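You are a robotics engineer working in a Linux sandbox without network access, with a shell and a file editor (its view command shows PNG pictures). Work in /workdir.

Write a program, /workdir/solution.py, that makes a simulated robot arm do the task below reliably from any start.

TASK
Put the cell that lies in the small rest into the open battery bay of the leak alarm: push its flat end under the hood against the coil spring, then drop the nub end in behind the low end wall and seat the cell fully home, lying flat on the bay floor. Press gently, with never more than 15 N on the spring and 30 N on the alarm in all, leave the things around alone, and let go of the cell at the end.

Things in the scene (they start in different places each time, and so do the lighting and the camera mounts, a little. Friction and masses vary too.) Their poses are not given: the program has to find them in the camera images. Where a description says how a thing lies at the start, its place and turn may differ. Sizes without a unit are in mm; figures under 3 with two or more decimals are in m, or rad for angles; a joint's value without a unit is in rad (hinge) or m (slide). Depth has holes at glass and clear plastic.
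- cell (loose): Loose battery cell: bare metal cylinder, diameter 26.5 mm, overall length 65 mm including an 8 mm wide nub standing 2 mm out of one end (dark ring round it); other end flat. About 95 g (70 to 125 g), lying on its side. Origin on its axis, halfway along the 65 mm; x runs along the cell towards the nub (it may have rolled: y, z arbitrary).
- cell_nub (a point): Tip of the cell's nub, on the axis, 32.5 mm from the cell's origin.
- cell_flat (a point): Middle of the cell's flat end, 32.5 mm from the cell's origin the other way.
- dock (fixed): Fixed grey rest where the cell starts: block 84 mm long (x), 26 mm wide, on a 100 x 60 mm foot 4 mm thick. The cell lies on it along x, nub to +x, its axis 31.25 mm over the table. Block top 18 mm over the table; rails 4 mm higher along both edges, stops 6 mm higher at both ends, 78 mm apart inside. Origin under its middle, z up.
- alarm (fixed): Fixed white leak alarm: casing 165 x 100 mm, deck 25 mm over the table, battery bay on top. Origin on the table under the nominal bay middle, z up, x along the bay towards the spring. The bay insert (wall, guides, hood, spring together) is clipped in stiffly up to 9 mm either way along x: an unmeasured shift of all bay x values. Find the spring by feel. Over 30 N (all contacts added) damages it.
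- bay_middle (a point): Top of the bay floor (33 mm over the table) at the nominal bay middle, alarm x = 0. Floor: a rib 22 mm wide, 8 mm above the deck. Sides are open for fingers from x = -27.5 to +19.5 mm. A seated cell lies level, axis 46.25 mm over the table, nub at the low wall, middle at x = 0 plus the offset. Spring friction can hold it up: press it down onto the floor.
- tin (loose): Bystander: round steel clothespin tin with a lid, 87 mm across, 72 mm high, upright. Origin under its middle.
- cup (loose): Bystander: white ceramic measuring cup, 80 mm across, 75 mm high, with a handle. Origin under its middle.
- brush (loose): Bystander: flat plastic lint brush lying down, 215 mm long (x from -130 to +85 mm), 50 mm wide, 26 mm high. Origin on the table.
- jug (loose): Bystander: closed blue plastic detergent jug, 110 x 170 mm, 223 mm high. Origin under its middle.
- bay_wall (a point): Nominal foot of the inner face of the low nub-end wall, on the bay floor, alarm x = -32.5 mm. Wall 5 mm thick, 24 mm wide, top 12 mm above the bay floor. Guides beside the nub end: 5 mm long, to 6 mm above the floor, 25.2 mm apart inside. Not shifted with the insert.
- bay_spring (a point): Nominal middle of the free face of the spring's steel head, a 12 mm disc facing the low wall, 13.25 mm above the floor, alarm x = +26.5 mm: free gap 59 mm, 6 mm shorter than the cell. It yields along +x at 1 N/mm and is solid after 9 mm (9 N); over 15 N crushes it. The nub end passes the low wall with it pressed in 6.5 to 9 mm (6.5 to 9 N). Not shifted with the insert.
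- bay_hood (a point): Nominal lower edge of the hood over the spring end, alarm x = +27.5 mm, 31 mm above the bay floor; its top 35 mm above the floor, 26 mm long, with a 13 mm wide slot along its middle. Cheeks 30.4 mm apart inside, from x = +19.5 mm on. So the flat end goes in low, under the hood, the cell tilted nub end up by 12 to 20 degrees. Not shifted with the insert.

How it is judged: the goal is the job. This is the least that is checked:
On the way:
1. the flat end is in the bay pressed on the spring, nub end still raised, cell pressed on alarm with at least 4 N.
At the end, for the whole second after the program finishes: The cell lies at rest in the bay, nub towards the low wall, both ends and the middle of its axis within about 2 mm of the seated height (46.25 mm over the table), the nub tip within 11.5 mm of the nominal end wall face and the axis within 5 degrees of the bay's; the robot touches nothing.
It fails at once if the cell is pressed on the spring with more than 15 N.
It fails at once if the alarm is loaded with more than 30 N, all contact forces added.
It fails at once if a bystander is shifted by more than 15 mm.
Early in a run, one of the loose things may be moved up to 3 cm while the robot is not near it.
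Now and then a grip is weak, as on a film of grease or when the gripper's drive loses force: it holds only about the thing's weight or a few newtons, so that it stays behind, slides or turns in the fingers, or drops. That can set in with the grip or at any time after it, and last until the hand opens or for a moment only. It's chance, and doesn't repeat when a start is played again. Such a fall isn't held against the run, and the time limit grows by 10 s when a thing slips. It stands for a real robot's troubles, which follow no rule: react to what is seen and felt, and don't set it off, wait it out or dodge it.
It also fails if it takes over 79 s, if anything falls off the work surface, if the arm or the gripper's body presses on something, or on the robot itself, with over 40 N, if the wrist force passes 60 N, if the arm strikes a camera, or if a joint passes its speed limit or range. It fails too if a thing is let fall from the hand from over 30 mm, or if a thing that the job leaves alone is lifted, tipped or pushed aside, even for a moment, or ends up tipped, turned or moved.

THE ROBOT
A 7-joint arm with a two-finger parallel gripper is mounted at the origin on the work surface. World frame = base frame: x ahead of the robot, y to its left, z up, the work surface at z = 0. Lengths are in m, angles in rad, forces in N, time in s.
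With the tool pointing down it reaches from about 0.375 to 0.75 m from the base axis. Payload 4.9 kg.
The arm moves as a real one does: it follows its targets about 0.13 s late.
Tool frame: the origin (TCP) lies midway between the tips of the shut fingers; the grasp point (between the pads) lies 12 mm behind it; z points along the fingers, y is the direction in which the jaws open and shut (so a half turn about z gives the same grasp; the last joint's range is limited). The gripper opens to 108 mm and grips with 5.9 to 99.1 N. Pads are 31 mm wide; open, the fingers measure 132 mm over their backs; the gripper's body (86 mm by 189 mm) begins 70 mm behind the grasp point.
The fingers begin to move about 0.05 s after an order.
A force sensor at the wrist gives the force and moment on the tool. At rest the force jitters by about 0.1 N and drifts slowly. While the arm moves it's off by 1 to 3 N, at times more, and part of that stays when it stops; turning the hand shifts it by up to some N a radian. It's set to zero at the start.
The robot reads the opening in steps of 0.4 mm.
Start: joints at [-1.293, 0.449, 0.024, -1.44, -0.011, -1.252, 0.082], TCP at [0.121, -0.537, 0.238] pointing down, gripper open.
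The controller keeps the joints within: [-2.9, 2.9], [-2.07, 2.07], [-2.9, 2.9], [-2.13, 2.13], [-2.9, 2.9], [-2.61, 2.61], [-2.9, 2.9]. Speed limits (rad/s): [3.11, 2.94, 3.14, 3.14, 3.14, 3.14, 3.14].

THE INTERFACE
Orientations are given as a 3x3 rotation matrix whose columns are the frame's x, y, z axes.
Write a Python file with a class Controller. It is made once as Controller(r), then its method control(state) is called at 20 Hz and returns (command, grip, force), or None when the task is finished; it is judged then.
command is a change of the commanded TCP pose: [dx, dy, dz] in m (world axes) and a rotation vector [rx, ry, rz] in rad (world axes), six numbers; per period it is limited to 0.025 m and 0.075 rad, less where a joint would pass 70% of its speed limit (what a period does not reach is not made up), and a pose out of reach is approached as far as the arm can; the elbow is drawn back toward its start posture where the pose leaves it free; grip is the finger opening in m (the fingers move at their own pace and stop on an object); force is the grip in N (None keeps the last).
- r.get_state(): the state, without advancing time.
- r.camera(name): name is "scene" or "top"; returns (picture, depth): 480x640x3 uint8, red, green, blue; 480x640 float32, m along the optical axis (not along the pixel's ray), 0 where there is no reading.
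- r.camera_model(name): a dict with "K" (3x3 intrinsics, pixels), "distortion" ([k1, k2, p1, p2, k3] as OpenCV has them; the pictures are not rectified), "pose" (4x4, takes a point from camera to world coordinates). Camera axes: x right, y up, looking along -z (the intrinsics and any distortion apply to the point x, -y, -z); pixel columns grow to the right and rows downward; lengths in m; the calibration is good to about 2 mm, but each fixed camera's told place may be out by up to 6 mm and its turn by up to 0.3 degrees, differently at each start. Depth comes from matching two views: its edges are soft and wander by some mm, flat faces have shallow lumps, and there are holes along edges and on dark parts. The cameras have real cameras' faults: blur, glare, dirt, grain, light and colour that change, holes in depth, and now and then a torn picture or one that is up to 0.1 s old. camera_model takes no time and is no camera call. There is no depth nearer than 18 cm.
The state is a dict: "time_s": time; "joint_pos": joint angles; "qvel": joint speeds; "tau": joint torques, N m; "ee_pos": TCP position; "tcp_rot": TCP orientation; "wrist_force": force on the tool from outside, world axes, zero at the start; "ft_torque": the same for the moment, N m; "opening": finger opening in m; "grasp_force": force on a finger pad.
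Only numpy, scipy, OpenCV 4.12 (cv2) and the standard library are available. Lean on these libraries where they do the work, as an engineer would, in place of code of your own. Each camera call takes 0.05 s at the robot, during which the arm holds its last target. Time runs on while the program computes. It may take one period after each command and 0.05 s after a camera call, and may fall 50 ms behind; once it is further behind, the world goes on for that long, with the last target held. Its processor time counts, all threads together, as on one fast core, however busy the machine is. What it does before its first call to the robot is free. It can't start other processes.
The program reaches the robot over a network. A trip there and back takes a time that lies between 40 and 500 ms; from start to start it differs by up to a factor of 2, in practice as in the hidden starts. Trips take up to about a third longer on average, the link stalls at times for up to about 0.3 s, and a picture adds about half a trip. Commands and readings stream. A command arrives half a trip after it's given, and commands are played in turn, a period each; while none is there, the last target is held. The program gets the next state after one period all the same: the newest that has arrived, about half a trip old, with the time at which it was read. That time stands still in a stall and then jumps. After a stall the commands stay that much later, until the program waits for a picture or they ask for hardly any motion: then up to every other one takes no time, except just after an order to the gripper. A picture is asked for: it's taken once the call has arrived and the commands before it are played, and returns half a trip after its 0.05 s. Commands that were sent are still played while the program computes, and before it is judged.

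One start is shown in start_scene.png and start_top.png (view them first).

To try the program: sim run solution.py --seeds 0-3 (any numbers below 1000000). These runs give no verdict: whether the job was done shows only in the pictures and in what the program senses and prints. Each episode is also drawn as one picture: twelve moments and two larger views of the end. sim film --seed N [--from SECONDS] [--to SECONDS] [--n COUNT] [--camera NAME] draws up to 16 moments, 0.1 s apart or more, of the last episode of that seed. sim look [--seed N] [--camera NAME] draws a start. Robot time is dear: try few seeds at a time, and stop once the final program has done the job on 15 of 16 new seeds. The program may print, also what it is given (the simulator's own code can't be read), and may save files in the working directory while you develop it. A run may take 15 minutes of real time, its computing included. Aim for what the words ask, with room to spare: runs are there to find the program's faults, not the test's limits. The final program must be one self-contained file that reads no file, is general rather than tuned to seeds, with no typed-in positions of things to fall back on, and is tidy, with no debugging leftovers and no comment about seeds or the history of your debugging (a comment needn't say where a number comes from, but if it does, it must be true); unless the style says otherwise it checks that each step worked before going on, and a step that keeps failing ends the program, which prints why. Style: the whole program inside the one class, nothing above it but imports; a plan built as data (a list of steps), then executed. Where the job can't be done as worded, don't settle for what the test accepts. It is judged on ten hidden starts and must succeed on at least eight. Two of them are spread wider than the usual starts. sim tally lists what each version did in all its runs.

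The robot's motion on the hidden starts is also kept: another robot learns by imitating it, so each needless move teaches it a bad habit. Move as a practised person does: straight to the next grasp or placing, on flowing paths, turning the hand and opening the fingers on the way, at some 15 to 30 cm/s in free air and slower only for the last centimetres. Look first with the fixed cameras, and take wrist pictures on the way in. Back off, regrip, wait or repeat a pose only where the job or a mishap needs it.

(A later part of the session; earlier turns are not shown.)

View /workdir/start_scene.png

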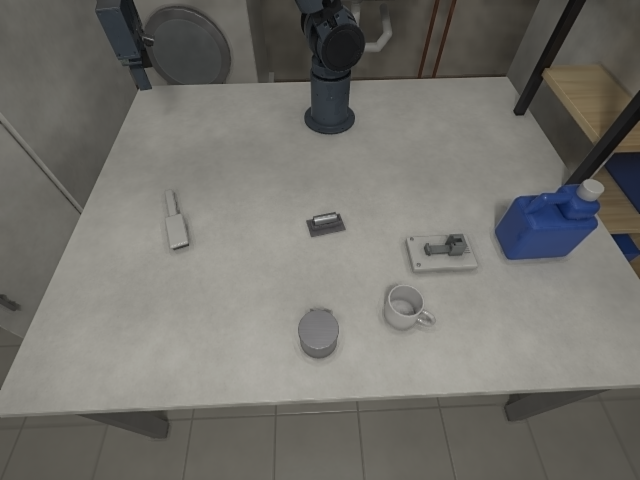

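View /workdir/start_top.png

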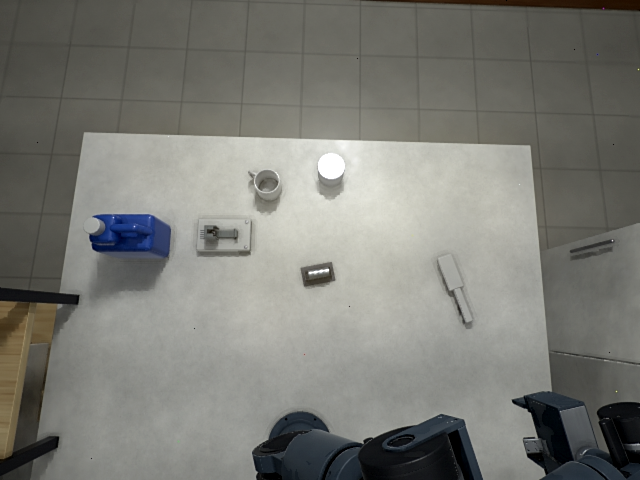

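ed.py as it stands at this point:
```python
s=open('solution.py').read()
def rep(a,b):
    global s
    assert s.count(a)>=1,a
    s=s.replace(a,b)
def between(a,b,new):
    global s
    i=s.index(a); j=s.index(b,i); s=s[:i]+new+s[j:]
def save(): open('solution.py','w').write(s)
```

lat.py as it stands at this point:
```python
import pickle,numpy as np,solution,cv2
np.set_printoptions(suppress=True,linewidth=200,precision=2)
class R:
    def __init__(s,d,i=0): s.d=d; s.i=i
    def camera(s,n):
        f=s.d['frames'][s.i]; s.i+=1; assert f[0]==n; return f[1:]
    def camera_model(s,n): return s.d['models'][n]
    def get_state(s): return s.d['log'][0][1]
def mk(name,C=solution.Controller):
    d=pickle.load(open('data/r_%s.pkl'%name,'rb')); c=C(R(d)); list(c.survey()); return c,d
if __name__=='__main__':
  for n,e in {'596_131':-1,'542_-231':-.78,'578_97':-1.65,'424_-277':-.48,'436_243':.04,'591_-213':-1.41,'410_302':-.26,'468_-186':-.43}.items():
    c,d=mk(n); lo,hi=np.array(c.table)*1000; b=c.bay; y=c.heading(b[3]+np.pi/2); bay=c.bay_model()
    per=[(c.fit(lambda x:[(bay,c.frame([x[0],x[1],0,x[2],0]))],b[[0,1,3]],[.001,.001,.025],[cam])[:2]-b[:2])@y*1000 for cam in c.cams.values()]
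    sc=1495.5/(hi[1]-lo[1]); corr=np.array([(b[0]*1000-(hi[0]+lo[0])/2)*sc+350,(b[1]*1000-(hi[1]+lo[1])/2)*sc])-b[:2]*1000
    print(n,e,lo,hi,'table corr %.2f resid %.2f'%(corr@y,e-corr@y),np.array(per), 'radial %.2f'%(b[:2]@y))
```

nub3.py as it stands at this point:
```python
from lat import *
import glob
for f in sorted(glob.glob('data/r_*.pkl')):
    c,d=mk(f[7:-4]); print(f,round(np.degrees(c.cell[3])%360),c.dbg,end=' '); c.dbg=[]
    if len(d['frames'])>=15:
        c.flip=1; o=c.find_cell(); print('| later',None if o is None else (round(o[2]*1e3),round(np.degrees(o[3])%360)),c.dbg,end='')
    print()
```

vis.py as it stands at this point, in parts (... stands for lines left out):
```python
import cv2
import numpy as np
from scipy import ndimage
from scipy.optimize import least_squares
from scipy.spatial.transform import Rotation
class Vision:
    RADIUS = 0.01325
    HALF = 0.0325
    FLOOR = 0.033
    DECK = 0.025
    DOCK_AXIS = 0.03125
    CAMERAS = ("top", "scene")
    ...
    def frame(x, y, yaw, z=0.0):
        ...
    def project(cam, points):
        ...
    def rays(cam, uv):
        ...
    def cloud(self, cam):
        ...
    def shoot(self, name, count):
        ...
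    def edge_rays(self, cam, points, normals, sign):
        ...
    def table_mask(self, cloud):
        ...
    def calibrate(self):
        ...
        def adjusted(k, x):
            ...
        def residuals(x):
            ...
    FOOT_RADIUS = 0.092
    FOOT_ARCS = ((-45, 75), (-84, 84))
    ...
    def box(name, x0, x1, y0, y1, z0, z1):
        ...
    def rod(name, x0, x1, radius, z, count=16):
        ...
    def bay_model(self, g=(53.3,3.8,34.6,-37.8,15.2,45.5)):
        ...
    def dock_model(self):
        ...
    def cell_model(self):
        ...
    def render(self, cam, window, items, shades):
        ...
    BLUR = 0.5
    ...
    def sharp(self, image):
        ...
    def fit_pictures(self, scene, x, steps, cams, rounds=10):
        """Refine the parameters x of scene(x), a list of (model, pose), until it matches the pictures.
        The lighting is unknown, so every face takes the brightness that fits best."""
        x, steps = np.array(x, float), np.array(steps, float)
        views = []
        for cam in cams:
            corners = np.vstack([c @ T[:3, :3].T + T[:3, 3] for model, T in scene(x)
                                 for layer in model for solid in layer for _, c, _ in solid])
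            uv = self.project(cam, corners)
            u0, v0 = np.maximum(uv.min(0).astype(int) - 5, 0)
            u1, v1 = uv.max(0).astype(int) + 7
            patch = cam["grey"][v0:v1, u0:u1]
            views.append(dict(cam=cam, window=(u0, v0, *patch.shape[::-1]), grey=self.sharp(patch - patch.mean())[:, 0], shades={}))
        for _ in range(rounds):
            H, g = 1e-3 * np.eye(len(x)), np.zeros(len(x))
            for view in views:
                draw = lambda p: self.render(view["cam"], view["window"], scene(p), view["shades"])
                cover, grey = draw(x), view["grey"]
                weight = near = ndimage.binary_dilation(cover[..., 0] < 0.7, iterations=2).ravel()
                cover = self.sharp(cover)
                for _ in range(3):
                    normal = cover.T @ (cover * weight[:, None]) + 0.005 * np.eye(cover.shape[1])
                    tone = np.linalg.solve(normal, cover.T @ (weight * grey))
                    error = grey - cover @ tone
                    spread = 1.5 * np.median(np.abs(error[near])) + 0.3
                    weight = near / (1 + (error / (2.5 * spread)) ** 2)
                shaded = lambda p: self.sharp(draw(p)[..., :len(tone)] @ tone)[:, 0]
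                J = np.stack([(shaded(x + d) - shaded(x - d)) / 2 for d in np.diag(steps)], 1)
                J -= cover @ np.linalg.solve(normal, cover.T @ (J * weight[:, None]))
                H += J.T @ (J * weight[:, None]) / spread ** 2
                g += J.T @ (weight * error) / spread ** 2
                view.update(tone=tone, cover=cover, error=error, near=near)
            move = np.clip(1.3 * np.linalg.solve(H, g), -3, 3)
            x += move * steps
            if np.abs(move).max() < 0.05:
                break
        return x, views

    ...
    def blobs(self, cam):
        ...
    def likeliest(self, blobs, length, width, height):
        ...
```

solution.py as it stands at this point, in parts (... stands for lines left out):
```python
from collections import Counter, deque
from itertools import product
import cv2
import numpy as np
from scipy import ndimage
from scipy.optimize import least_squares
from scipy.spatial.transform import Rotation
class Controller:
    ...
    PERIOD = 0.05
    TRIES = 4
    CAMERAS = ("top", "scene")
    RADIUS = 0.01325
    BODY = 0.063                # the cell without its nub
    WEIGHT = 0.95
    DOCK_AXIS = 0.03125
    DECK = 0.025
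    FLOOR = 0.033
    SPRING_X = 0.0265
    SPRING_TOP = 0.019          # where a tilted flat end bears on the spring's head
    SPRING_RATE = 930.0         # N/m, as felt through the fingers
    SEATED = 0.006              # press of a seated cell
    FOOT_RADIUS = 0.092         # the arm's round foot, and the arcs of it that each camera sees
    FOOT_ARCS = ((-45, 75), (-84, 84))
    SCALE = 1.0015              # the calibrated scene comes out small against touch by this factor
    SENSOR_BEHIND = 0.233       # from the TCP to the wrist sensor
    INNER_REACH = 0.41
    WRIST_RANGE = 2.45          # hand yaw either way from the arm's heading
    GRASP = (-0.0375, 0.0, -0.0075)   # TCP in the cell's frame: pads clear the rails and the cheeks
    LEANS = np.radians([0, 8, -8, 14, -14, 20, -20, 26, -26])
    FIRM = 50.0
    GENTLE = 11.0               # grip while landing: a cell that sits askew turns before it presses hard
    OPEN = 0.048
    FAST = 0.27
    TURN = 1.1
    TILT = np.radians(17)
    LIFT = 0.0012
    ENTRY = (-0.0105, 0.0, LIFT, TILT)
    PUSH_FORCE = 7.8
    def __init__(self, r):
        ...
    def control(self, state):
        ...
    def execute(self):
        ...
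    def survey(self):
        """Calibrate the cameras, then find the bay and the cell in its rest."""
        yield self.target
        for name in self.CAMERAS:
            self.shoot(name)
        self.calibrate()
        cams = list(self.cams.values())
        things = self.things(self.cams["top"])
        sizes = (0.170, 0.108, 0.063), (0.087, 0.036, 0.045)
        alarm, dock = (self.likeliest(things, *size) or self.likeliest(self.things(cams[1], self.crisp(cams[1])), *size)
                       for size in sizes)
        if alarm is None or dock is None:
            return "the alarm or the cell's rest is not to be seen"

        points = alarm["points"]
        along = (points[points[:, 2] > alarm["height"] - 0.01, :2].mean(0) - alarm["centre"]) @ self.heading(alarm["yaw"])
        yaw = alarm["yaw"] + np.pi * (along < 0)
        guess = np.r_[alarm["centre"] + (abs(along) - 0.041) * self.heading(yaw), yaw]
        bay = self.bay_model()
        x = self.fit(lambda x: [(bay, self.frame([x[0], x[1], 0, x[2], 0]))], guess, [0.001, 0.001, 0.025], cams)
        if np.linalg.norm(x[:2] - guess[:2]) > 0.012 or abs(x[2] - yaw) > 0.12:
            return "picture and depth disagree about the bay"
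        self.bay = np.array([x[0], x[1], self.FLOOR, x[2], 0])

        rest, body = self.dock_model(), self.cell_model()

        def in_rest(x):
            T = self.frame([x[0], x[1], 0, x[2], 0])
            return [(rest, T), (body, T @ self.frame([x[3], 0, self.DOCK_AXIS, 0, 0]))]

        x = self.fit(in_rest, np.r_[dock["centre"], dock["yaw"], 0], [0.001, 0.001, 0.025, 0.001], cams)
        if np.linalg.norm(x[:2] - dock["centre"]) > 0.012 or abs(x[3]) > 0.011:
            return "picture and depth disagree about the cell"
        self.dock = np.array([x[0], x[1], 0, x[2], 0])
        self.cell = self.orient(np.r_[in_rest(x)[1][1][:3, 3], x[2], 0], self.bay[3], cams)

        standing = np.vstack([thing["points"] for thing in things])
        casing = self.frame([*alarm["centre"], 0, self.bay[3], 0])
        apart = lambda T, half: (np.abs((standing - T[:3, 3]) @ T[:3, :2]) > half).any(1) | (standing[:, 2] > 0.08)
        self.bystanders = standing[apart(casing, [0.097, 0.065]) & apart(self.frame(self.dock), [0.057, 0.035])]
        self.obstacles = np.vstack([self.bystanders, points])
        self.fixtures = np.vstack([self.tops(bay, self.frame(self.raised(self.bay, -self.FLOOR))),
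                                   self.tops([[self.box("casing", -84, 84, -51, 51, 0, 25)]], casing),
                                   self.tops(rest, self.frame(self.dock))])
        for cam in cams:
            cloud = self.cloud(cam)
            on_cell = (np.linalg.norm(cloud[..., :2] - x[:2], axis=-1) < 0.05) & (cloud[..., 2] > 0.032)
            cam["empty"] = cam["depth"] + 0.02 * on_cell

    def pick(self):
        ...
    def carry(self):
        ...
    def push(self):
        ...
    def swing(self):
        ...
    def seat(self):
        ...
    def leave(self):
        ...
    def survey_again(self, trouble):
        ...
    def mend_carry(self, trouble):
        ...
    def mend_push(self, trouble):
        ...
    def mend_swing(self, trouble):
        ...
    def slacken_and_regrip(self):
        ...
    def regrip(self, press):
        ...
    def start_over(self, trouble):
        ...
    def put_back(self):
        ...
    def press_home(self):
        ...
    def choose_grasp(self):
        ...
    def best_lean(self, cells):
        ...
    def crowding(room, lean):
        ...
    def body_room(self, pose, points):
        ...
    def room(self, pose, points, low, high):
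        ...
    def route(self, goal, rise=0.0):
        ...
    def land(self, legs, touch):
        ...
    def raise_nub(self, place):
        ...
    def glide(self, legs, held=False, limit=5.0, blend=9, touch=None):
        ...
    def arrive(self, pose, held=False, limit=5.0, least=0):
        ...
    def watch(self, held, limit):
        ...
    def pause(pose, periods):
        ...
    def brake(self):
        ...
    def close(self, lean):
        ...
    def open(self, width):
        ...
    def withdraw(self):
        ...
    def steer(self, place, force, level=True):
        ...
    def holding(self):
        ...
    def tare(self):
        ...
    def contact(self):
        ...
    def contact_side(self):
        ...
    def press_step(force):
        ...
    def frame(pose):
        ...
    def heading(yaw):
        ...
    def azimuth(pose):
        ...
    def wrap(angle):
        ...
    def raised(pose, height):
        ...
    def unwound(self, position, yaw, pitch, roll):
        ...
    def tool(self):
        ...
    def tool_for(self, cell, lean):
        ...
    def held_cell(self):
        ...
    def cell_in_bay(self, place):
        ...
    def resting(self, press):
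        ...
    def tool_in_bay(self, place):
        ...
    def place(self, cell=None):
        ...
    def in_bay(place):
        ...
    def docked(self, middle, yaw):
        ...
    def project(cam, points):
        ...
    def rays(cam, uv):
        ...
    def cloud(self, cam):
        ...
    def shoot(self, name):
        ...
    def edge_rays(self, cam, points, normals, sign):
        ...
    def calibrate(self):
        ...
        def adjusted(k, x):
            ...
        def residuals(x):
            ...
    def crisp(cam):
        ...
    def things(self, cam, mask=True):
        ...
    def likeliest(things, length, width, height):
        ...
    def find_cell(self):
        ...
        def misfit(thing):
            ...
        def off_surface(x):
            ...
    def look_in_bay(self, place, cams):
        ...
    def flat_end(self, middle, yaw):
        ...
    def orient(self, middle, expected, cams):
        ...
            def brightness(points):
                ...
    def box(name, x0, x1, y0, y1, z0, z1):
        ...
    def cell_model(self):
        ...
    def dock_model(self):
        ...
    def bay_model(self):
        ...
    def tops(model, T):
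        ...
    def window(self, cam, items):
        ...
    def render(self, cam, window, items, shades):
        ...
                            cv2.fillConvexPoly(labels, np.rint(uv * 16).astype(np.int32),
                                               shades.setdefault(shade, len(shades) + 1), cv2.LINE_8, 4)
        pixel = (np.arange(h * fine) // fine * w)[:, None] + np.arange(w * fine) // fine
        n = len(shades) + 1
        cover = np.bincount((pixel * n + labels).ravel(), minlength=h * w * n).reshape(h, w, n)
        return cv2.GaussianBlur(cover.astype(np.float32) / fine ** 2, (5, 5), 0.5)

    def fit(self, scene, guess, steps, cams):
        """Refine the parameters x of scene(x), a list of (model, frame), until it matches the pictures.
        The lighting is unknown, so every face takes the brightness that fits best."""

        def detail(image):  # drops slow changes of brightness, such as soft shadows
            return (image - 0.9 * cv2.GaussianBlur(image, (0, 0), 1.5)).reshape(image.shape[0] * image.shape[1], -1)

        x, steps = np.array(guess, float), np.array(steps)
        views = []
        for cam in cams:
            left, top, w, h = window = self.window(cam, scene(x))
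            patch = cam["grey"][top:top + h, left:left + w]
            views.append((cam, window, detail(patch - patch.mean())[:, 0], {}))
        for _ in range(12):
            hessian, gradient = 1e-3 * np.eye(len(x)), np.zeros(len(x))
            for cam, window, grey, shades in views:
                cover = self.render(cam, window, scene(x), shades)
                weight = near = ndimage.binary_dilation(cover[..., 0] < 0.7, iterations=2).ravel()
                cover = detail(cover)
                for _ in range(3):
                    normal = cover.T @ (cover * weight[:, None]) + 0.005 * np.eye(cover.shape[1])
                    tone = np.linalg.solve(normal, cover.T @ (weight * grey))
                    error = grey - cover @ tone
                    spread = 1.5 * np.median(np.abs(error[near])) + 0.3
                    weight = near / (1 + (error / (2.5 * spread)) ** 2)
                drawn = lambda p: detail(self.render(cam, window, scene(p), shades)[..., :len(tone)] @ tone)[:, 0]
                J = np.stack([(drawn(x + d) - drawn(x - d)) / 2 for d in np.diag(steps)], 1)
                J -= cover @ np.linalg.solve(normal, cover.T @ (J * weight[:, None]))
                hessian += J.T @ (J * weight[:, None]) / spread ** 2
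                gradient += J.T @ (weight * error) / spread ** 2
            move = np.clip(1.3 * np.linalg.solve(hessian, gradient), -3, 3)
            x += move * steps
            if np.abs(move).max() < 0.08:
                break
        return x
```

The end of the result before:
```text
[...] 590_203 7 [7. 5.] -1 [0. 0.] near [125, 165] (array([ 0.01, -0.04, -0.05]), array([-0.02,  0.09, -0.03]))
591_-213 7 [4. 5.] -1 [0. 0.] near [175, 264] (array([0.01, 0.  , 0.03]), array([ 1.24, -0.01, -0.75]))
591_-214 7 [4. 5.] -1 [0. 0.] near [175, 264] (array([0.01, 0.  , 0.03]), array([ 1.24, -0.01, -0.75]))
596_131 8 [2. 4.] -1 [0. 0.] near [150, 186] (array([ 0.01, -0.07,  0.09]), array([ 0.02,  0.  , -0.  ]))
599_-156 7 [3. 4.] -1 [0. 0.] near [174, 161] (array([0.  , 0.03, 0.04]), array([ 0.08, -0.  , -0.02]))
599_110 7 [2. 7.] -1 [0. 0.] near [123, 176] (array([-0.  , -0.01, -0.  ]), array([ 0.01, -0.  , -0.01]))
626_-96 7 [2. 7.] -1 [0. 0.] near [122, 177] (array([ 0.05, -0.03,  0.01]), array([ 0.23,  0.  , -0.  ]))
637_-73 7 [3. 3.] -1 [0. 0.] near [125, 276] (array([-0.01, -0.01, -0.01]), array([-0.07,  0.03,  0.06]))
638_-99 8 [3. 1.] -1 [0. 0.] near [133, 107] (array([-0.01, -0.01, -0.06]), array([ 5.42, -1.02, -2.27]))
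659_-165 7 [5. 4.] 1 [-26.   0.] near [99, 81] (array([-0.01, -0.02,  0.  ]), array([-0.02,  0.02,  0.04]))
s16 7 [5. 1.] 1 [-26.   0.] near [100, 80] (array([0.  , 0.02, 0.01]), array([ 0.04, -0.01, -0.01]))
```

```bash
cd /workdir; python3 - <<'E'
from ed import *
between("        def in_rest(x):","        standing = ",'''        def in_rest(x, shift):
            T = self.frame([x[0], x[1], 0, x[2], 0])
            return [(rest, T), (body, T @ self.frame([shift, 0, self.DOCK_AXIS, 0, 0]))]

        # The cell's highlights would mislead the fit of the rest, so that is made without them.
        x = np.r_[dock["centre"], dock["yaw"]]
        x = self.fit(lambda p: in_rest(p, 0), x, [0.001, 0.001, 0.025], cams, ignore=("cell", "end"))
        shift, = self.fit(lambda p: in_rest(x, p[0]), [0], [0.0015], cams)
        if np.linalg.norm(x[:2] - dock["centre"]) > 0.012 or abs(shift) > 0.011:
            return "picture and depth disagree about the cell"
        self.dock = np.array([x[0], x[1], 0, x[2], 0])
        self.cell = self.orient(np.r_[x[:2] + shift * self.heading(x[2]), self.DOCK_AXIS, x[2], 0], self.bay[3], cams)

''')
rep("def fit(self, scene, guess, steps, cams):","def fit(self, scene, guess, steps, cams, ignore=()):")
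rep("""                weight = near = ndimage.binary_dilation(cover[..., 0] < 0.7, iterations=2).ravel()
""","""                ignored = cover[..., [k for shade, k in shades.items() if shade[0] in ignore]].sum(-1) > 0.3
                near = ndimage.binary_dilation(cover[..., 0] < 0.7, iterations=2) & ~ndimage.binary_dilation(ignored)
                weight = near = near.ravel()
""")
save()
E
rm data/r_{436_243,501_-266,542_-231,578_97,591_-213}.pkl
cat > chk2.py <<'E'
from lat import *
import glob
rng=np.random.default_rng(0)
class C(solution.Controller):
    def fit(s,scene,guess,steps,cams,ignore=()):
        F=solution.Controller.fit; x=F(s,scene,guess,steps,cams,ignore)
        sc=np.array([1e3,1e3,57.3])[:len(x)]; pert=np.array([.004,.004,.06])[:len(x)]
        E=np.array([F(s,scene,guess+pert*rng.uniform(-1,1,len(x)),steps,cams,ignore)-x for _ in range(4)])*sc
        print(abs(E).max(0).round(1),((F(s,scene,x,steps,cams[:1],ignore)-F(s,scene,x,steps,cams[1:],ignore))*sc).round(1),x*1e3 if len(x)==1 else '|',end=' '); return x
for f in sorted(glob.glob('data/r_*.pkl')):
    print(f[7:-4],end=' ');mk(f[7:-4],C);print()
E
OMP_NUM_THREADS=1 python3 chk2.py
```

```text
410_302 [0.  0.  0.1] [ 0.3  0.1 -0.1] | [0.1 0.1 0. ] [-1.6  0.4  0.1] | [0.] [-0.] [0.59] 
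424_-277 [0. 0. 0.] [ 0.6 -0.8  1.1] | [0. 0. 0.] [-0.4 -0.  -0.1] | [0.1] [0.4] [-4.05] 
429_-161 [0.  0.1 0. ] [ 0.4  0.7 -0. ] | [0.  0.1 0. ] [ 0.7  0.3 -0.1] | [0.] [0.7] [-3.14] 
437_244 [0.1 0.  0.1] [ 1.  -0.3 -0.5] | [0. 0. 0.] [ 0.2 -0.1  0.1] | [0.] [0.1] [4.51] 
449_155 [0.  0.  0.1] [-0.4 -0.  -0. ] | [0. 0. 0.] [-1.1  0.2 -0.1] | [0.] [0.1] [-4.47] 
468_-186 [0.  0.  0.2] [-0.6  1.1 -0.1] | [0.1 0.1 0.1] [-2.6  0.3 -0.3] | [0.1] [1.] [1.01] 
502_-266 [0. 0. 0.] [0.3 0.9 0.4] | [0.  0.1 0. ] [-0.  -0.7  0.2] | [0.] [-0.] [4.42] 
512_151 [0.  0.1 0.1] [ 0.9  0.6 -0.6] | [0.1 0.1 0.1] [-0.7  0.3 -0.3] | [6.7] [-0.4] [-3.42] 
543_-231 [0.  0.  0.1] [ 0.8 -0.   0.1] | [0.1 0.  0. ] [0.6 0.1 0.1] | [0.1] [-1.2] [4.37] 
544_-130 [0. 0. 0.] [0.7 0.1 0.3] | [0. 0. 0.] [-0.2  0.5  0.7] | [0.1] [0.8] [-4.25] 
559_176 [0.  0.  0.1] [ 0.2 -0.5  0.7] | [0.  0.1 0. ] [ 0.3 -0.4  0.2] | [0.] [-0.3] [-3.93] 
569_178 [6.6 1.9 3.3] [-0.1 -0.3 -0.8] | [0. 0. 0.] [ 0.2  0.5 -0.1] | [0.] [-0.] [5.79] 
579_97 [0.  0.  0.1] [ 0.3 -1.3  0.5] | [0. 0. 0.] [0.2 0.  0.3] | [0.] [0.2] [-0.21] 
585_-263 [0.2 3.9 0.7] [ 0.  -0.2 -0.1] | [0.1 0.1 0. ] [-1.1  0.4 -0.2] | [0.] [0.6] [1.47] 
590_203 [0.  0.1 0.1] [ 0.8 -0.2  1. ] | [0.2 0.2 0.1] [-0.9  0.2  0.6] | [0.1] [-0.1] [-0.62] 
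591_-214 [0. 0. 0.] [ 0.9  0.3 -0.2] | [0. 0. 0.] [ 0.5  0.2 -0.4] | [0.2] [0.1] [1.04] 
596_131 [0.  0.1 0.1] [0.5 0.1 0.3] | [0. 0. 0.] [-0.2  0.2  0.3] | [0.1] [0.2] [-0.61] 
599_-156 [0. 0. 0.] [ 0.8 -0.1  0.6] | [0.2 0.  0.1] [-1.6  0.5  0.1] | [0.] [-0.1] [-3.49] 
599_110 [0. 0. 0.] [ 0.3 -0.1 -0.1] | [0. 0. 0.] [-0.5  0.4  0. ] | [0.] [-0.7] [-0.61] 
626_-96 [0. 0. 0.] [0.5 0.8 0.7] | [0. 0. 0.] [-1.3  0.7 -0. ] | [0.] [-0.6] [0.26] 
637_-73 [0. 0. 0.] [ 0.6  0.9 -0. ] | [0.  0.  0.1] [-0.3  0.6  0.2] | [0.] [0.2] [0.62] 
638_-99 [0. 0. 0.] [ 0.  -0.8  0.1] | [0.  0.1 0.1] [-1.9  0.2  0.5] | [0.] [-0.5] [5.59] 
659_-165 [0.6 7.  0.5] [ 1.1 -0.6 -0.1] | [1.7 3.4 0.2] [ 0.5 -1.3 -0. ] | [0.1] [-0.9] [-3.04] 
s16 [0. 0. 0.] [ 1.1 -1.2 -0.1] | [0.2 0.2 0.1] [ 0.6 -1.6  0.1] | [0.] [-1.] [-3.07]
```

```bash
cd /workdir; python3 - <<'E'
from ed import *
between("    def fit(self","        views = []",'''    def fit(self, scene, guess, steps, cams, ignore=()):
        """The parameters x for which scene(x), a list of (model, frame), best matches the pictures."""
        rough = self.refine(scene, guess, 2 * np.array(steps), cams, ignore, blur=1.2, rounds=4)
        return self.refine(scene, rough, np.array(steps), cams, ignore, blur=0.1, rounds=10)

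    def refine(self, scene, guess, steps, cams, ignore, blur, rounds):
        """Robust Gauss-Newton steps. The lighting is unknown, so every face takes the brightness that fits best."""

        def detail(image):  # drops slow changes of brightness, such as soft shadows
            band = cv2.GaussianBlur(image, (0, 0), blur) - 0.9 * cv2.GaussianBlur(image, (0, 0), 1.4 + 1.5 * blur)
            return band.reshape(image.shape[0] * image.shape[1], -1)

        x = np.array(guess, float)
''')
rep("        for _ in range(12):\n            hessian","        for _ in range(rounds):\n            hessian")
save()
E
OMP_NUM_THREADS=1 python3 chk2.py | cut -c1-140
```

```bash
cd /workdir; sed -n 1,480p solution.py
```

```text
410_302 [0. 0. 0.] [ 0.3  0.2 -0.2] | [0. 0. 0.] [-1.7  0.4  0.1] | [0.] [0.] [0.52] 
424_-277 [0. 0. 0.] [ 0.6 -0.7  1.1] | [0. 0. 0.] [-2.3  1.1 -0. ] | [0.] [0.4] [-4.14] 
429_-161 [0. 0. 0.] [0.4 0.7 0.1] | [0. 0. 0.] [-0.8  1.1 -0.1] | [0.] [0.8] [-3.08] 
437_244 [0.  0.1 0.1] [ 1.1 -0.3 -0.4] | [0. 0. 0.] [-1.2 -0.2  0.3] | [0.] [0.1] [4.49] 
449_155 [0.  0.  0.1] [-0.4  0.   0.1] | [0. 0. 0.] [-1.2  0.5 -0.1] | [0.1] [0.2] [-4.37] 
468_-186 [0.  0.  0.1] [-0.6  1.1 -0.1] | [0.1 0.1 0.1] [-2.6  0.4 -0.3] | [0.] [1.1] [0.98] 
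502_-266 [0. 0. 0.] [0.4 0.8 0.5] | [0.  0.1 0. ] [-0.  -0.7  0.3] | [0.] [-0.4] [4.41] 
512_151 [0.  0.  0.1] [-0.1 -1.1 -1.6] | [0.1 0.1 0.1] [-0.7  0.4 -0.2] | [0.] [0.2] [-3.49] 
543_-231 [0. 0. 0.] [ 0.8 -0.   0.1] | [0. 0. 0.] [0.6 0.1 0.1] | [0.] [-1.2] [4.53] 
544_-130 [0. 0. 0.] [0.8 0.1 0.4] | [0.  0.1 0. ] [-0.8  1.5  0.2] | [0.] [0.8] [-4.27] 
559_176 [0. 0. 0.] [ 0.4 -0.5  0.9] | [0. 0. 0.] [ 0.4 -0.4  0.1] | [0.1] [-0.4] [-4.02] 
569_178 [0. 0. 0.] [-0.1 -0.2 -0.8] | [0. 0. 0.] [-2.5  0.1 -0. ] | [0.] [-0.] [5.77] 
579_97 [0.  0.  0.1] [ 0.3 -1.3  0.4] | [0. 0. 0.] [ 0.  -0.   0.2] | [0.] [0.3] [-0.26] 
585_-263 [0. 0. 0.] [ 0.1 -0.1  0.1] | [0.1 0.2 0. ] [-1.   0.6 -0.3] | [0.] [0.6] [1.57] 
590_203 [0.  0.1 0.1] [ 0.1 -0.6 -0.1] | [0.3 0.2 0.1] [-1.3 -0.   0.7] | [0.2] [-0.1] [-1.11] 
591_-214 [0. 0. 0.] [ 0.8  0.2 -0.2] | [0. 0. 0.] [ 0.6  0.2 -0.4] | [0.] [0.9] [0.99] 
596_131 [0.  0.1 0.2] [0.6 0.1 0.4] | [0. 0. 0.] [-1.4  0.8 -0.2] | [0.] [0.3] [-0.55] 
599_-156 [0. 0. 0.] [0.9 0.2 0.6] | [0.1 0.1 0. ] [-1.7  0.6  0.1] | [0.] [-0.2] [-3.46] 
599_110 [0. 0. 0.] [ 0.2 -0.1 -0.3] | [0.  0.1 0.1] [-0.4  0.5 -0. ] | [0.] [-0.7] [-0.57] 
626_-96 [0. 0. 0.] [0.5 0.9 0.7] | [0. 0. 0.] [-1.4  0.8  0. ] | [0.1] [-0.5] [0.17] 
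637_-73 [0. 0. 0.] [ 0.6  0.9 -0. ] | [0. 0. 0.] [0.3 0.6 0.1] | [0.] [0.2] [0.59] 
638_-99 [0. 0. 0.] [-0.  -0.8  0.3] | [0.2 0.  0. ] [-2.5  0.   1.3] | [0.] [-0.8] [5.49] 
659_-165 [0. 0. 0.] [ 1.1 -0.6 -0.1] | [0.1 0.2 0.1] [ 0.3 -1.2 -0.1] | [0.] [-0.9] [-2.9] 
s16 [0. 0. 0.] [ 1.1 -1.1 -0.1] | [0.1 0.1 0. ] [ 0.5 -1.5 -0.1] | [0.] [-1.2] [-2.84]
```

```text
from collections import Counter, deque
from itertools import product

import cv2
import numpy as np
from scipy import ndimage
from scipy.optimize import least_squares
from scipy.spatial.transform import Rotation


class Controller:
    """Takes the cell from its rest and clips it into the leak alarm's battery bay.

    The cell's pose, [x, y, z, yaw, pitch], is that of the middle of its flat end, with yaw pointing
    from the nub to the flat end and pitch positive when the nub is up. The tool's pose has a roll
    as well: the hand's lean about the cell's axis. A place in the bay is [press, side, lift, tilt]:
    how far the flat end is past the free spring, how far off the centre line, how high its rim is
    over the floor, and the cell's pitch.
    """

    PERIOD = 0.05
    TRIES = 4
    CAMERAS = ("top", "scene")

    RADIUS = 0.01325
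    BODY = 0.063                # the cell without its nub
    WEIGHT = 0.95
    DOCK_AXIS = 0.03125
    DECK = 0.025
    FLOOR = 0.033
    SPRING_X = 0.0265
    SPRING_TOP = 0.019          # where a tilted flat end bears on the spring's head
    SPRING_RATE = 930.0         # N/m, as felt through the fingers
    SEATED = 0.006              # press of a seated cell

    FOOT_RADIUS = 0.092         # the arm's round foot, and the arcs of it that each camera sees
    FOOT_ARCS = ((-45, 75), (-84, 84))
    SCALE = 1.0015              # the calibrated scene comes out small against touch by this factor
    SENSOR_BEHIND = 0.233       # from the TCP to the wrist sensor
    INNER_REACH = 0.41
    WRIST_RANGE = 2.45          # hand yaw either way from the arm's heading

    GRASP = (-0.0375, 0.0, -0.0075)   # TCP in the cell's frame: pads clear the rails and the cheeks
    LEANS = np.radians([0, 8, -8, 14, -14, 20, -20, 26, -26])
    FIRM = 50.0
    GENTLE = 11.0               # grip while landing: a cell that sits askew turns before it presses hard
    OPEN = 0.048
    FAST = 0.27
    TURN = 1.1
    TILT = np.radians(17)
    LIFT = 0.0012
    ENTRY = (-0.0105, 0.0, LIFT, TILT)
    PUSH_FORCE = 7.8

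    def __init__(self, r):
        self.r = r
        self.cams = {name: dict(r.camera_model(name), scale=1.0) for name in self.CAMERAS}
        self.state = r.get_state()
        self.history = deque(maxlen=12)
        self.tilt_known = True
        self.upright_force = -self.WEIGHT
        self.target = self.sent = self.tool()
        self.grip, self.squeeze = self.state["opening"], self.FIRM
        self.by_feel = False
        # An action returns None, or why it failed; the remedy then names the step to go on with.
        self.plan = [
            # name, action, remedy, whether it is steered by feel
            ("survey", self.survey, self.survey_again, False),
            ("pick", self.pick, self.start_over, False),
            ("carry", self.carry, self.mend_carry, False),
            ("push", self.push, self.mend_push, True),
            ("swing", self.swing, self.mend_swing, True),
            ("seat", self.seat, self.start_over, True),
            ("leave", self.leave, self.start_over, False),
        ]
        self.steps = self.execute()

    def control(self, state):
        fresh = state["time_s"] > self.state["time_s"]
        self.state = state
        if fresh or not self.history:
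            self.history.append(state)
        elif self.by_feel:
            return np.zeros(6), self.grip, self.squeeze  # no new reading: do not press on blind
        target = next(self.steps, None)
        if target is None:
            return None
        self.target, self.last_step = target, target - self.target
        change = target - self.sent
        change /= max(1.0, np.linalg.norm(change[:3]) / 0.024, np.linalg.norm(change[3:]) / 0.072)
        before, self.sent = self.sent, self.sent + change
        turn = Rotation.from_matrix(self.frame(self.sent)[:3, :3] @ self.frame(before)[:3, :3].T)
        return np.r_[change[:3], turn.as_rotvec()], self.grip, self.squeeze

    def execute(self):
        names = [row[0] for row in self.plan] + ["done"]
        failures = Counter()
        index = 0
        while index < len(self.plan):
            name, action, remedy, self.by_feel = self.plan[index]
            trouble = yield from action()
            if trouble is None:
                index += 1
                continue
            failures[name] += 1
            print(f"{self.state['time_s']:.1f} s, {name}: {trouble}")
            resume = yield from remedy(trouble)
            if resume is None or (failures[name] >= self.TRIES and resume != "done"):
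                print(f"Stopped: step '{name}' could not be completed ({trouble}).")
                return
            index = names.index(resume)
        print("The cell is seated.")

    # ------------------------------------------------------------------ steps

    def survey(self):
        """Calibrate the cameras, then find the bay and the cell in its rest."""
        yield self.target
        for name in self.CAMERAS:
            self.shoot(name)
        self.calibrate()
        cams = list(self.cams.values())
        things = self.things(self.cams["top"])
        sizes = (0.170, 0.108, 0.063), (0.087, 0.036, 0.045)
        alarm, dock = (self.likeliest(things, *size) or self.likeliest(self.things(cams[1], self.crisp(cams[1])), *size)
                       for size in sizes)
        if alarm is None or dock is None:
            return "the alarm or the cell's rest is not to be seen"

        points = alarm["points"]
        along = (points[points[:, 2] > alarm["height"] - 0.01, :2].mean(0) - alarm["centre"]) @ self.heading(alarm["yaw"])
        yaw = alarm["yaw"] + np.pi * (along < 0)
        guess = np.r_[alarm["centre"] + (abs(along) - 0.041) * self.heading(yaw), yaw]
        bay = self.bay_model()
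        x = self.fit(lambda x: [(bay, self.frame([x[0], x[1], 0, x[2], 0]))], guess, [0.001, 0.001, 0.025], cams)
        if np.linalg.norm(x[:2] - guess[:2]) > 0.012 or abs(x[2] - yaw) > 0.12:
            return "picture and depth disagree about the bay"
        self.bay = np.array([x[0], x[1], self.FLOOR, x[2], 0])

        rest, body = self.dock_model(), self.cell_model()

        def in_rest(x, shift):
            T = self.frame([x[0], x[1], 0, x[2], 0])
            return [(rest, T), (body, T @ self.frame([shift, 0, self.DOCK_AXIS, 0, 0]))]

        # The cell's highlights would mislead the fit of the rest, so that is made without them.
        x = np.r_[dock["centre"], dock["yaw"]]
        x = self.fit(lambda p: in_rest(p, 0), x, [0.001, 0.001, 0.025], cams, ignore=("cell", "end"))
        shift, = self.fit(lambda p: in_rest(x, p[0]), [0], [0.0015], cams)
        if np.linalg.norm(x[:2] - dock["centre"]) > 0.012 or abs(shift) > 0.011:
            return "picture and depth disagree about the cell"
        self.dock = np.array([x[0], x[1], 0, x[2], 0])
        self.cell = self.orient(np.r_[x[:2] + shift * self.heading(x[2]), self.DOCK_AXIS, x[2], 0], self.bay[3], cams)

        standing = np.vstack([thing["points"] for thing in things])
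        casing = self.frame([*alarm["centre"], 0, self.bay[3], 0])
        apart = lambda T, half: (np.abs((standing - T[:3, 3]) @ T[:3, :2]) > half).any(1) | (standing[:, 2] > 0.08)
        self.bystanders = standing[apart(casing, [0.097, 0.065]) & apart(self.frame(self.dock), [0.057, 0.035])]
        self.obstacles = np.vstack([self.bystanders, points])
        self.fixtures = np.vstack([self.tops(bay, self.frame(self.raised(self.bay, -self.FLOOR))),
                                   self.tops([[self.box("casing", -84, 84, -51, 51, 0, 25)]], casing),
                                   self.tops(rest, self.frame(self.dock))])
        for cam in cams:
            cloud = self.cloud(cam)
            on_cell = (np.linalg.norm(cloud[..., :2] - x[:2], axis=-1) < 0.05) & (cloud[..., 2] > 0.032)
            cam["empty"] = cam["depth"] + 0.02 * on_cell

    def pick(self):
        """Reach over to the cell, come down on it and grip it."""
        opening = self.choose_grasp()
        if opening is None:
            return "no room for the hand at the cell"
        grasp = self.tool_for(self.cell, self.lean)
        self.grip = opening
        speed = 0.015 if np.linalg.norm(self.cell[:2] - self.bay[:2]) < 0.12 else 0.035
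        legs = self.route(self.raised(grasp, 0.06)) + [(self.raised(grasp, 0.02), 0.12), (grasp, speed)]
        trouble = (yield from self.glide(legs)) or (yield from self.arrive(grasp))
        return trouble or (yield from self.close(self.lean))

    def carry(self):
        """Bring the cell, nub raised, to the bay floor just short of the cheeks."""
        if self.offset[0] > self.GRASP[0] + 0.004:
            return "the cell is held too near its flat end"
        place = self.place()
        if self.in_bay(place):
            trouble = yield from self.raise_nub(place)
        else:
            over = lambda lift, back: self.tool_in_bay(np.add(self.ENTRY, [-back, 0, lift, 0]))
            legs = self.route(over(0.05, 0.012), rise=0.045)
            legs += [(over(0.025, 0.005), 0.08), (over(0.008, 0.002), 0.035), (over(0, 0), 0.016)]
            trouble = yield from self.land(legs, touch=3.5)
        return trouble or (None if self.tilt_known else "the cell may sit askew in the fingers")

    def push(self):
        """Slide the flat end under the hood until the spring is pressed in far enough."""
        self.tare()
        self.aim, self.trim = np.array(self.ENTRY), np.zeros(4)
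        self.aim[0] = self.place()[0]
        self.squeeze = self.FIRM
        first_touch, sag = None, 0.0011
        for _ in range(140):
            if not self.holding():
                return "lost the cell"
            place, force = self.place(), self.contact()
            # Where the spring would be slack: constant while a firm grip presses on the spring alone.
            slack = place[0] - force[0] / self.SPRING_RATE
            if first_touch is None and force[0] > 0.8:
                first_touch = slack
            if abs(force[2] - 0.2 * force[0]) > 5 or (first_touch is not None and slack < first_touch - 0.0016):
                return "blocked"
            if slack > (0.0055 if first_touch is None else min(0.0055, first_touch + 0.0025)):
                return "slipped"
            goal = slack + self.PUSH_FORCE / self.SPRING_RATE
            if goal - place[0] < 0.0004:
                return None
            step = goal + sag - self.aim[0]
            if step < 0.0003:
                sag += 0.12 * (goal - place[0])
            self.aim[0] = min(self.aim[0] + min(0.5 * step, 0.00055), place[0] + 0.0045)
            yield self.steer(place, force)
        return "blocked"

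    def swing(self):
        """Lower the nub end behind the wall, turning about the flat end with the spring kept pressed."""
        pressed = self.place()[0]
        turn = self.TILT * (1 + np.cos(np.linspace(0, np.pi, 30))) / 2
        for tilt in np.r_[turn, np.zeros(3)]:
            place, force = self.place(), self.contact()
            if force[2] > 8 or force[0] > 12:
                return "blocked"
            if force[0] < self.PUSH_FORCE - 1.8 or place[0] > pressed + 0.0025:
                return "slipped"
            self.aim[0] += 9e-5 * np.clip(self.PUSH_FORCE - force[0], -1.5, 1.5)
            self.aim[2:] = min(self.LIFT, 0.0007 + 0.005 * tilt), tilt
            yield self.steer(place, force)

    def seat(self):
        """Press the cell onto the floor, then let it back until the wall takes the spring's load."""
        while self.contact()[2] < 5:
            place, force = self.place(), self.contact()
            if force[0] < 4.5 or place[2] < -0.002 or self.aim[2] < -0.005:
                return "the cell does not come down on the floor"
            self.aim[2] -= self.press_step(force[2])
            yield self.steer(place, force, level=False)
        pressed = self.place()
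        if pressed[2] > 0.0008:
            return "the cell stands high"
        self.aim[2] += 0.0003
        home = pressed[0] - self.PUSH_FORCE / self.SPRING_RATE + self.SEATED
        for _ in range(50):
            place, force = self.place(), self.contact()
            if place[0] < home - 0.0012:
                break
            if force[0] < 3:
                return None
            self.aim[0] -= 0.0005 if self.aim[0] > home + 0.0005 else 0.00015
            self.aim[2] += 2e-5 * np.clip(force[2] - 4, -4, 6)
            yield self.steer(place, force, level=False)
        return "the nub does not bear on the wall"

    def leave(self):
        """Let go, lift the hand and see that the cell stays home."""
        yield from self.withdraw()
        place = self.look_in_bay([self.SEATED, 0, 0, 0], [self.shoot("scene")])
        if abs(place[0] - self.SEATED) > 0.004 or abs(place[3]) > np.radians(8):
            return "the cell does not look seated"

    # ------------------------------------------------------------------ remedies

    def survey_again(self, trouble):
        yield self.target
        return "survey"

    def mend_carry(self, trouble):
        place = self.place()
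        if self.holding() and self.in_bay(place - [0, 0, 0.006, 0]) and place[0] < 0:
            return (yield from self.regrip(place[0]))
        return (yield from self.start_over(trouble))

    def mend_push(self, trouble):
        if trouble == "slipped":
            return (yield from self.slacken_and_regrip())
        if trouble != "blocked":
            return (yield from self.start_over(trouble))
        side, force = self.contact_side(), self.contact()
        yield from self.glide([(self.tool_in_bay(self.ENTRY), 0.03)], limit=np.inf, blend=3)
        on_cheek = abs(side) > 0.006 and abs(force[2]) < force[0]
        if on_cheek:
            self.bay[:2] -= 0.002 * np.sign(side) * self.heading(self.bay[3] + np.pi / 2)
        trouble = yield from self.arrive(self.tool_in_bay(self.ENTRY), held=True, limit=np.inf, least=8)
        if trouble:
            return (yield from self.start_over(trouble))
        return "push" if on_cheek else (yield from self.regrip(self.ENTRY[0]))

    def mend_swing(self, trouble):
        if trouble == "slipped" and self.holding() and self.place()[3] > np.radians(11):
            return (yield from self.slacken_and_regrip())
        return (yield from self.start_over(trouble))

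    def slacken_and_regrip(self):
        """Draw back until the spring is slack, then grip the cell afresh."""
        yield from self.pause(self.tool(), 6)
        slack = self.place()[0] - max(self.contact()[0], 0) / self.SPRING_RATE
        yield from self.glide([(self.tool_in_bay([slack - 0.0003, 0, self.LIFT, self.TILT]), 0.015)], limit=10, blend=3)
        yield from self.pause(self.target, 3)
        return (yield from self.regrip(-0.0005))

    def regrip(self, press):
        """Open just enough for the cell to settle on floor and wall, and take hold of it there."""
        yield from self.open(0.033)
        self.offset = np.array(self.GRASP)
        place = self.resting(press)
        self.cell = self.cell_in_bay(place)
        grasp = self.tool_in_bay(place)
        yield from self.pause(self.target, 4)
        self.history.clear()
        trouble = (yield from self.glide([(grasp, 0.025)], blend=3)) or (yield from self.arrive(grasp))
        trouble = trouble or (yield from self.close(self.bay_lean)) or (yield from self.raise_nub(place))
        return (yield from self.start_over(trouble)) if trouble else "push"

    def start_over(self, trouble):
        """Put the cell down if it is still held, look where it lies, and go on from there."""
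        if self.holding():
            if self.in_bay(self.place()):
                yield self.tool()
            else:
                yield from self.put_back()
            self.cell = self.held_cell()
        elif self.grip == 0:
            self.cell = self.held_cell()
        yield from self.withdraw()
        cell = self.find_cell()
        if cell is None:
            azimuth = self.azimuth(self.target) - 0.6
            aside = np.r_[self.INNER_REACH * self.heading(azimuth), 0.3, self.target[3] - 0.6, 0, 0]
            yield from self.glide(self.route(aside))
            yield from self.arrive(aside)
            cell = self.find_cell()
        if cell is None:
            print("The cell is not to be seen.")
            return None
        self.cell = cell
        place = self.place(cell)
        if self.in_bay(place) and place[0] > 0.002 and abs(place[3]) < np.radians(7):
            if (yield from self.press_home()):
                return "done"
        return "pick"

    def put_back(self):
        """Lay the held cell in its rest, coming down until it touches."""
        yaw = self.dock[3] + np.pi * (np.cos(self.dock[3] - self.held_cell()[3]) < 0)
        flat = self.dock[:2] + self.BODY / 2 * self.heading(yaw)
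        cell = np.r_[flat, self.DOCK_AXIS, yaw, 0]
        rest = self.tool_for(cell, self.best_lean([cell])[1])
        legs = self.route(self.raised(rest, 0.045), rise=0.04) + [(self.raised(rest, 0.01), 0.04), (rest, 0.015)]
        yield from self.land(legs, touch=12)

    def press_home(self):
        """Press on the cell with the shut fingertips; True if it then lies on the floor."""
        self.offset = np.array([self.GRASP[0], 0, self.RADIUS])
        top = self.tool_in_bay([self.SEATED, 0, 0, 0])
        self.grip = 0.0
        near = self.raised(top, 0.0045)
        legs = self.route(self.raised(top, 0.04)) + [(self.raised(top, 0.012), 0.06), (near, 0.015)]
        trouble = (yield from self.glide(legs)) or (yield from self.arrive(near))
        idle, force = np.median([s["wrist_force"][2] for s in self.history] or [0.0]), 0.0
        self.by_feel = True
        while not trouble and force < 5.5 and self.target[2] > top[2] - 0.004:
            yield self.raised(self.target, -self.press_step(force))
            force = self.state["wrist_force"][2] - idle
        height = self.tool()[2] - top[2]
        yield from self.glide([(self.raised(top, 0.05), 0.12)], limit=np.inf, blend=5)
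        yield from self.arrive(self.target)
        return not trouble and abs(height) < 0.001

    # ------------------------------------------------------------------ choosing a grasp

    def choose_grasp(self):
        """Settle which way round, where and with what lean to grip. Returns the opening to come in
        with, or None if the hand has no room."""
        in_bay = self.in_bay(self.place(self.cell))
        docked = self.docked(self.cell[:3] - self.frame(self.cell)[:3, 0] * self.BODY / 2, self.cell[3])
        near = lambda points, reach: points[np.linalg.norm(points[:, :2] - self.cell[:2], axis=1) < reach]
        bystanders = near(self.bystanders, 0.25)
        # In the rest and in the bay, the usual grasp is known to leave the fingers room.
        around = np.vstack([near(bystanders, 0.1) + [0, 0, 0.004], near(self.fixtures, 0 if in_bay or docked else 0.1)])
        shifts = (0,) if in_bay or docked else (0, -0.01, 0.012, 0.024)
        bay_cells = [self.cell_in_bay(place) for place in (self.ENTRY, [0.008, 0, 0, self.TILT], [0.008, 0, 0, 0])]
        options = []
        for flip in (1, -1):
            self.flip, self.offset = flip, np.array(self.GRASP)
            bay_cost, bay_lean = self.best_lean(bay_cells)
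            poses = self.tool_for(self.cell, 0), self.tool_for(bay_cells[0], 0)
            turning = abs(poses[0][3] - self.target[3]) + abs(poses[1][3] - poses[0][3])
            excess = sum(max(0, abs(pose[3] - self.azimuth(pose)) - self.WRIST_RANGE) for pose in poses)
            for lean, shift, tight in product(self.LEANS, shifts, (False, True)):
                depth = min(-self.GRASP[2], (0.008 - self.RADIUS * np.sin(abs(lean))) / np.cos(lean))
                depth = min(depth, 0.004) if tight or shift else depth
                opening = 0.035 if tight else self.OPEN
                self.offset = np.array([self.GRASP[0] + shift, 0, -depth])
                grasp = self.tool_for(self.cell, lean)
                body = self.body_room(grasp, bystanders)
                fingers = self.room(grasp, around, [-0.016, -opening / 2 - 0.012, 0], [0.016, opening / 2 + 0.012, 0.082])
                cost = (bay_cost + 0.4 * turning + 40 * excess + self.crowding(body, lean) + tight
                        + 2 * (shift != 0) + 3 * (shift > 0) + 3000 * max(0, 0.0015 - fingers))
                if body > -0.003 and fingers > -0.001:
                    options.append((cost, flip, lean, bay_lean, self.offset, opening))
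        if not options:
            return None
        _, self.flip, self.lean, self.bay_lean, self.offset, opening = min(options, key=lambda option: option[0])
        return opening

    def best_lean(self, cells):
        """The cost and angle of the least lean that keeps the gripper's body off the bystanders."""
        points = self.bystanders[np.linalg.norm(self.bystanders[:, :2] - cells[0][:2], axis=1) < 0.27]
        return min((self.crowding(min(self.body_room(self.tool_for(cell, lean), points) for cell in cells), lean), lean)
                   for lean in self.LEANS)

    @staticmethod
    def crowding(room, lean):
        return 3 * abs(lean) + 200 * max(0, 0.022 - room) + 1000 * max(0, 0.008 - room)

    def body_room(self, pose, points):
        return self.room(pose, points, [-0.06, -0.095, 0.082], [0.028, 0.095, 0.23])

    def room(self, pose, points, low, high):
        """Least distance from the points to a box on the tool (z up the hand); negative inside it."""
        local = (points - pose[:3]) @ self.frame(pose)[:3, :3]
        outside = np.maximum(low - local, local - high)
        return (np.linalg.norm(np.maximum(outside, 0), axis=1) + np.minimum(outside.max(1), 0)).min(initial=1.0)

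    # ------------------------------------------------------------------ motion

    def route(self, goal, rise=0.0):
        """Legs to the goal: up by rise, then straight, bent only round the base and over obstacles."""
        start = self.raised(self.target, rise)
        share = np.linspace(0, 1, 25)
        path = start + share[:, None] * (goal - start)
        radius = np.linalg.norm(path[:, :2], axis=1)
        least = min(self.INNER_REACH, radius[0], radius[-1])
        middle = path[radius.argmin(), :2]
        path[:, :2] += np.sin(np.pi * share)[:, None] * middle * max(0, least / radius.min() - 1)
        gap = np.linalg.norm(path[:, None, :2] - self.obstacles[::3, :2], axis=2)
        top = self.obstacles[::3, 2]
        body = 0.055 - 0.095 * np.abs(path[:, 5:])  # how far above the TCP the gripper's body is clear
        needed = np.maximum(np.where(gap < 0.065, top + 0.03, 0), np.where(gap < 0.14, top - body, 0)).max(1)
        if needed[1:-1].max() > 0:
            peak = np.maximum(needed, path[:, 2])
            path[:, 2] = peak
            for _ in range(150):
                path[1:-1, 2] = np.maximum(peak[1:-1], (path[:-2, 2] + path[2:, 2]) / 2)
        return [(path[0], 0.15)] + [(pose, self.FAST) for pose in path[1:]] + [(goal, 0.15)]

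    def land(self, legs, touch):
        """Carry the cell along the legs; for the last part, ease the grip and stop at a force of touch."""
        return (yield from self.glide(legs, held=True, limit=12, touch=touch)) or (
            yield from self.arrive(legs[-1][0], held=True, limit=touch))

    def raise_nub(self, place):
        """From a cell gripped where it lies in the bay to the entry tilt, clear of the spring."""
        ready = self.tool_in_bay([min(place[0], -0.0045), 0, self.LIFT, self.TILT])
        legs = [(self.tool_in_bay([place[0], 0, self.LIFT, self.TILT]), 0.015), (ready, 0.02)]
        return (yield from self.glide(legs, held=True, limit=12, blend=5)) or (
            yield from self.arrive(ready, held=True, limit=12, least=8))

    def glide(self, legs, held=False, limit=5.0, blend=9, touch=None):
        """Follow legs of (pose, speed) in one movement with rounded corners; stop at a mishap."""
        poses = np.array([self.target] + [pose for pose, _ in legs])
        moves = np.diff(poses, axis=0)
        speeds = [speed for _, speed in legs]
        spans = np.maximum(np.linalg.norm(moves[:, :3], axis=1) / speeds, np.abs(moves[:, 3:]).max(1) / self.TURN)
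        times = np.r_[0, np.cumsum(spans + 1e-9)]
        ticks = np.arange(1 - blend, times[-1] / self.PERIOD + blend) * self.PERIOD
        window = np.hanning(blend + 2)[1:-1]
        path = np.stack([np.convolve(np.interp(ticks, times, column), window / window.sum(), "valid")
                         for column in poses.T], 1)
        for pose in path[1:]:
            if touch and np.linalg.norm(pose[:3] - path[-1, :3]) < 0.027:
                self.squeeze, limit = self.GENTLE, touch
            yield pose
```

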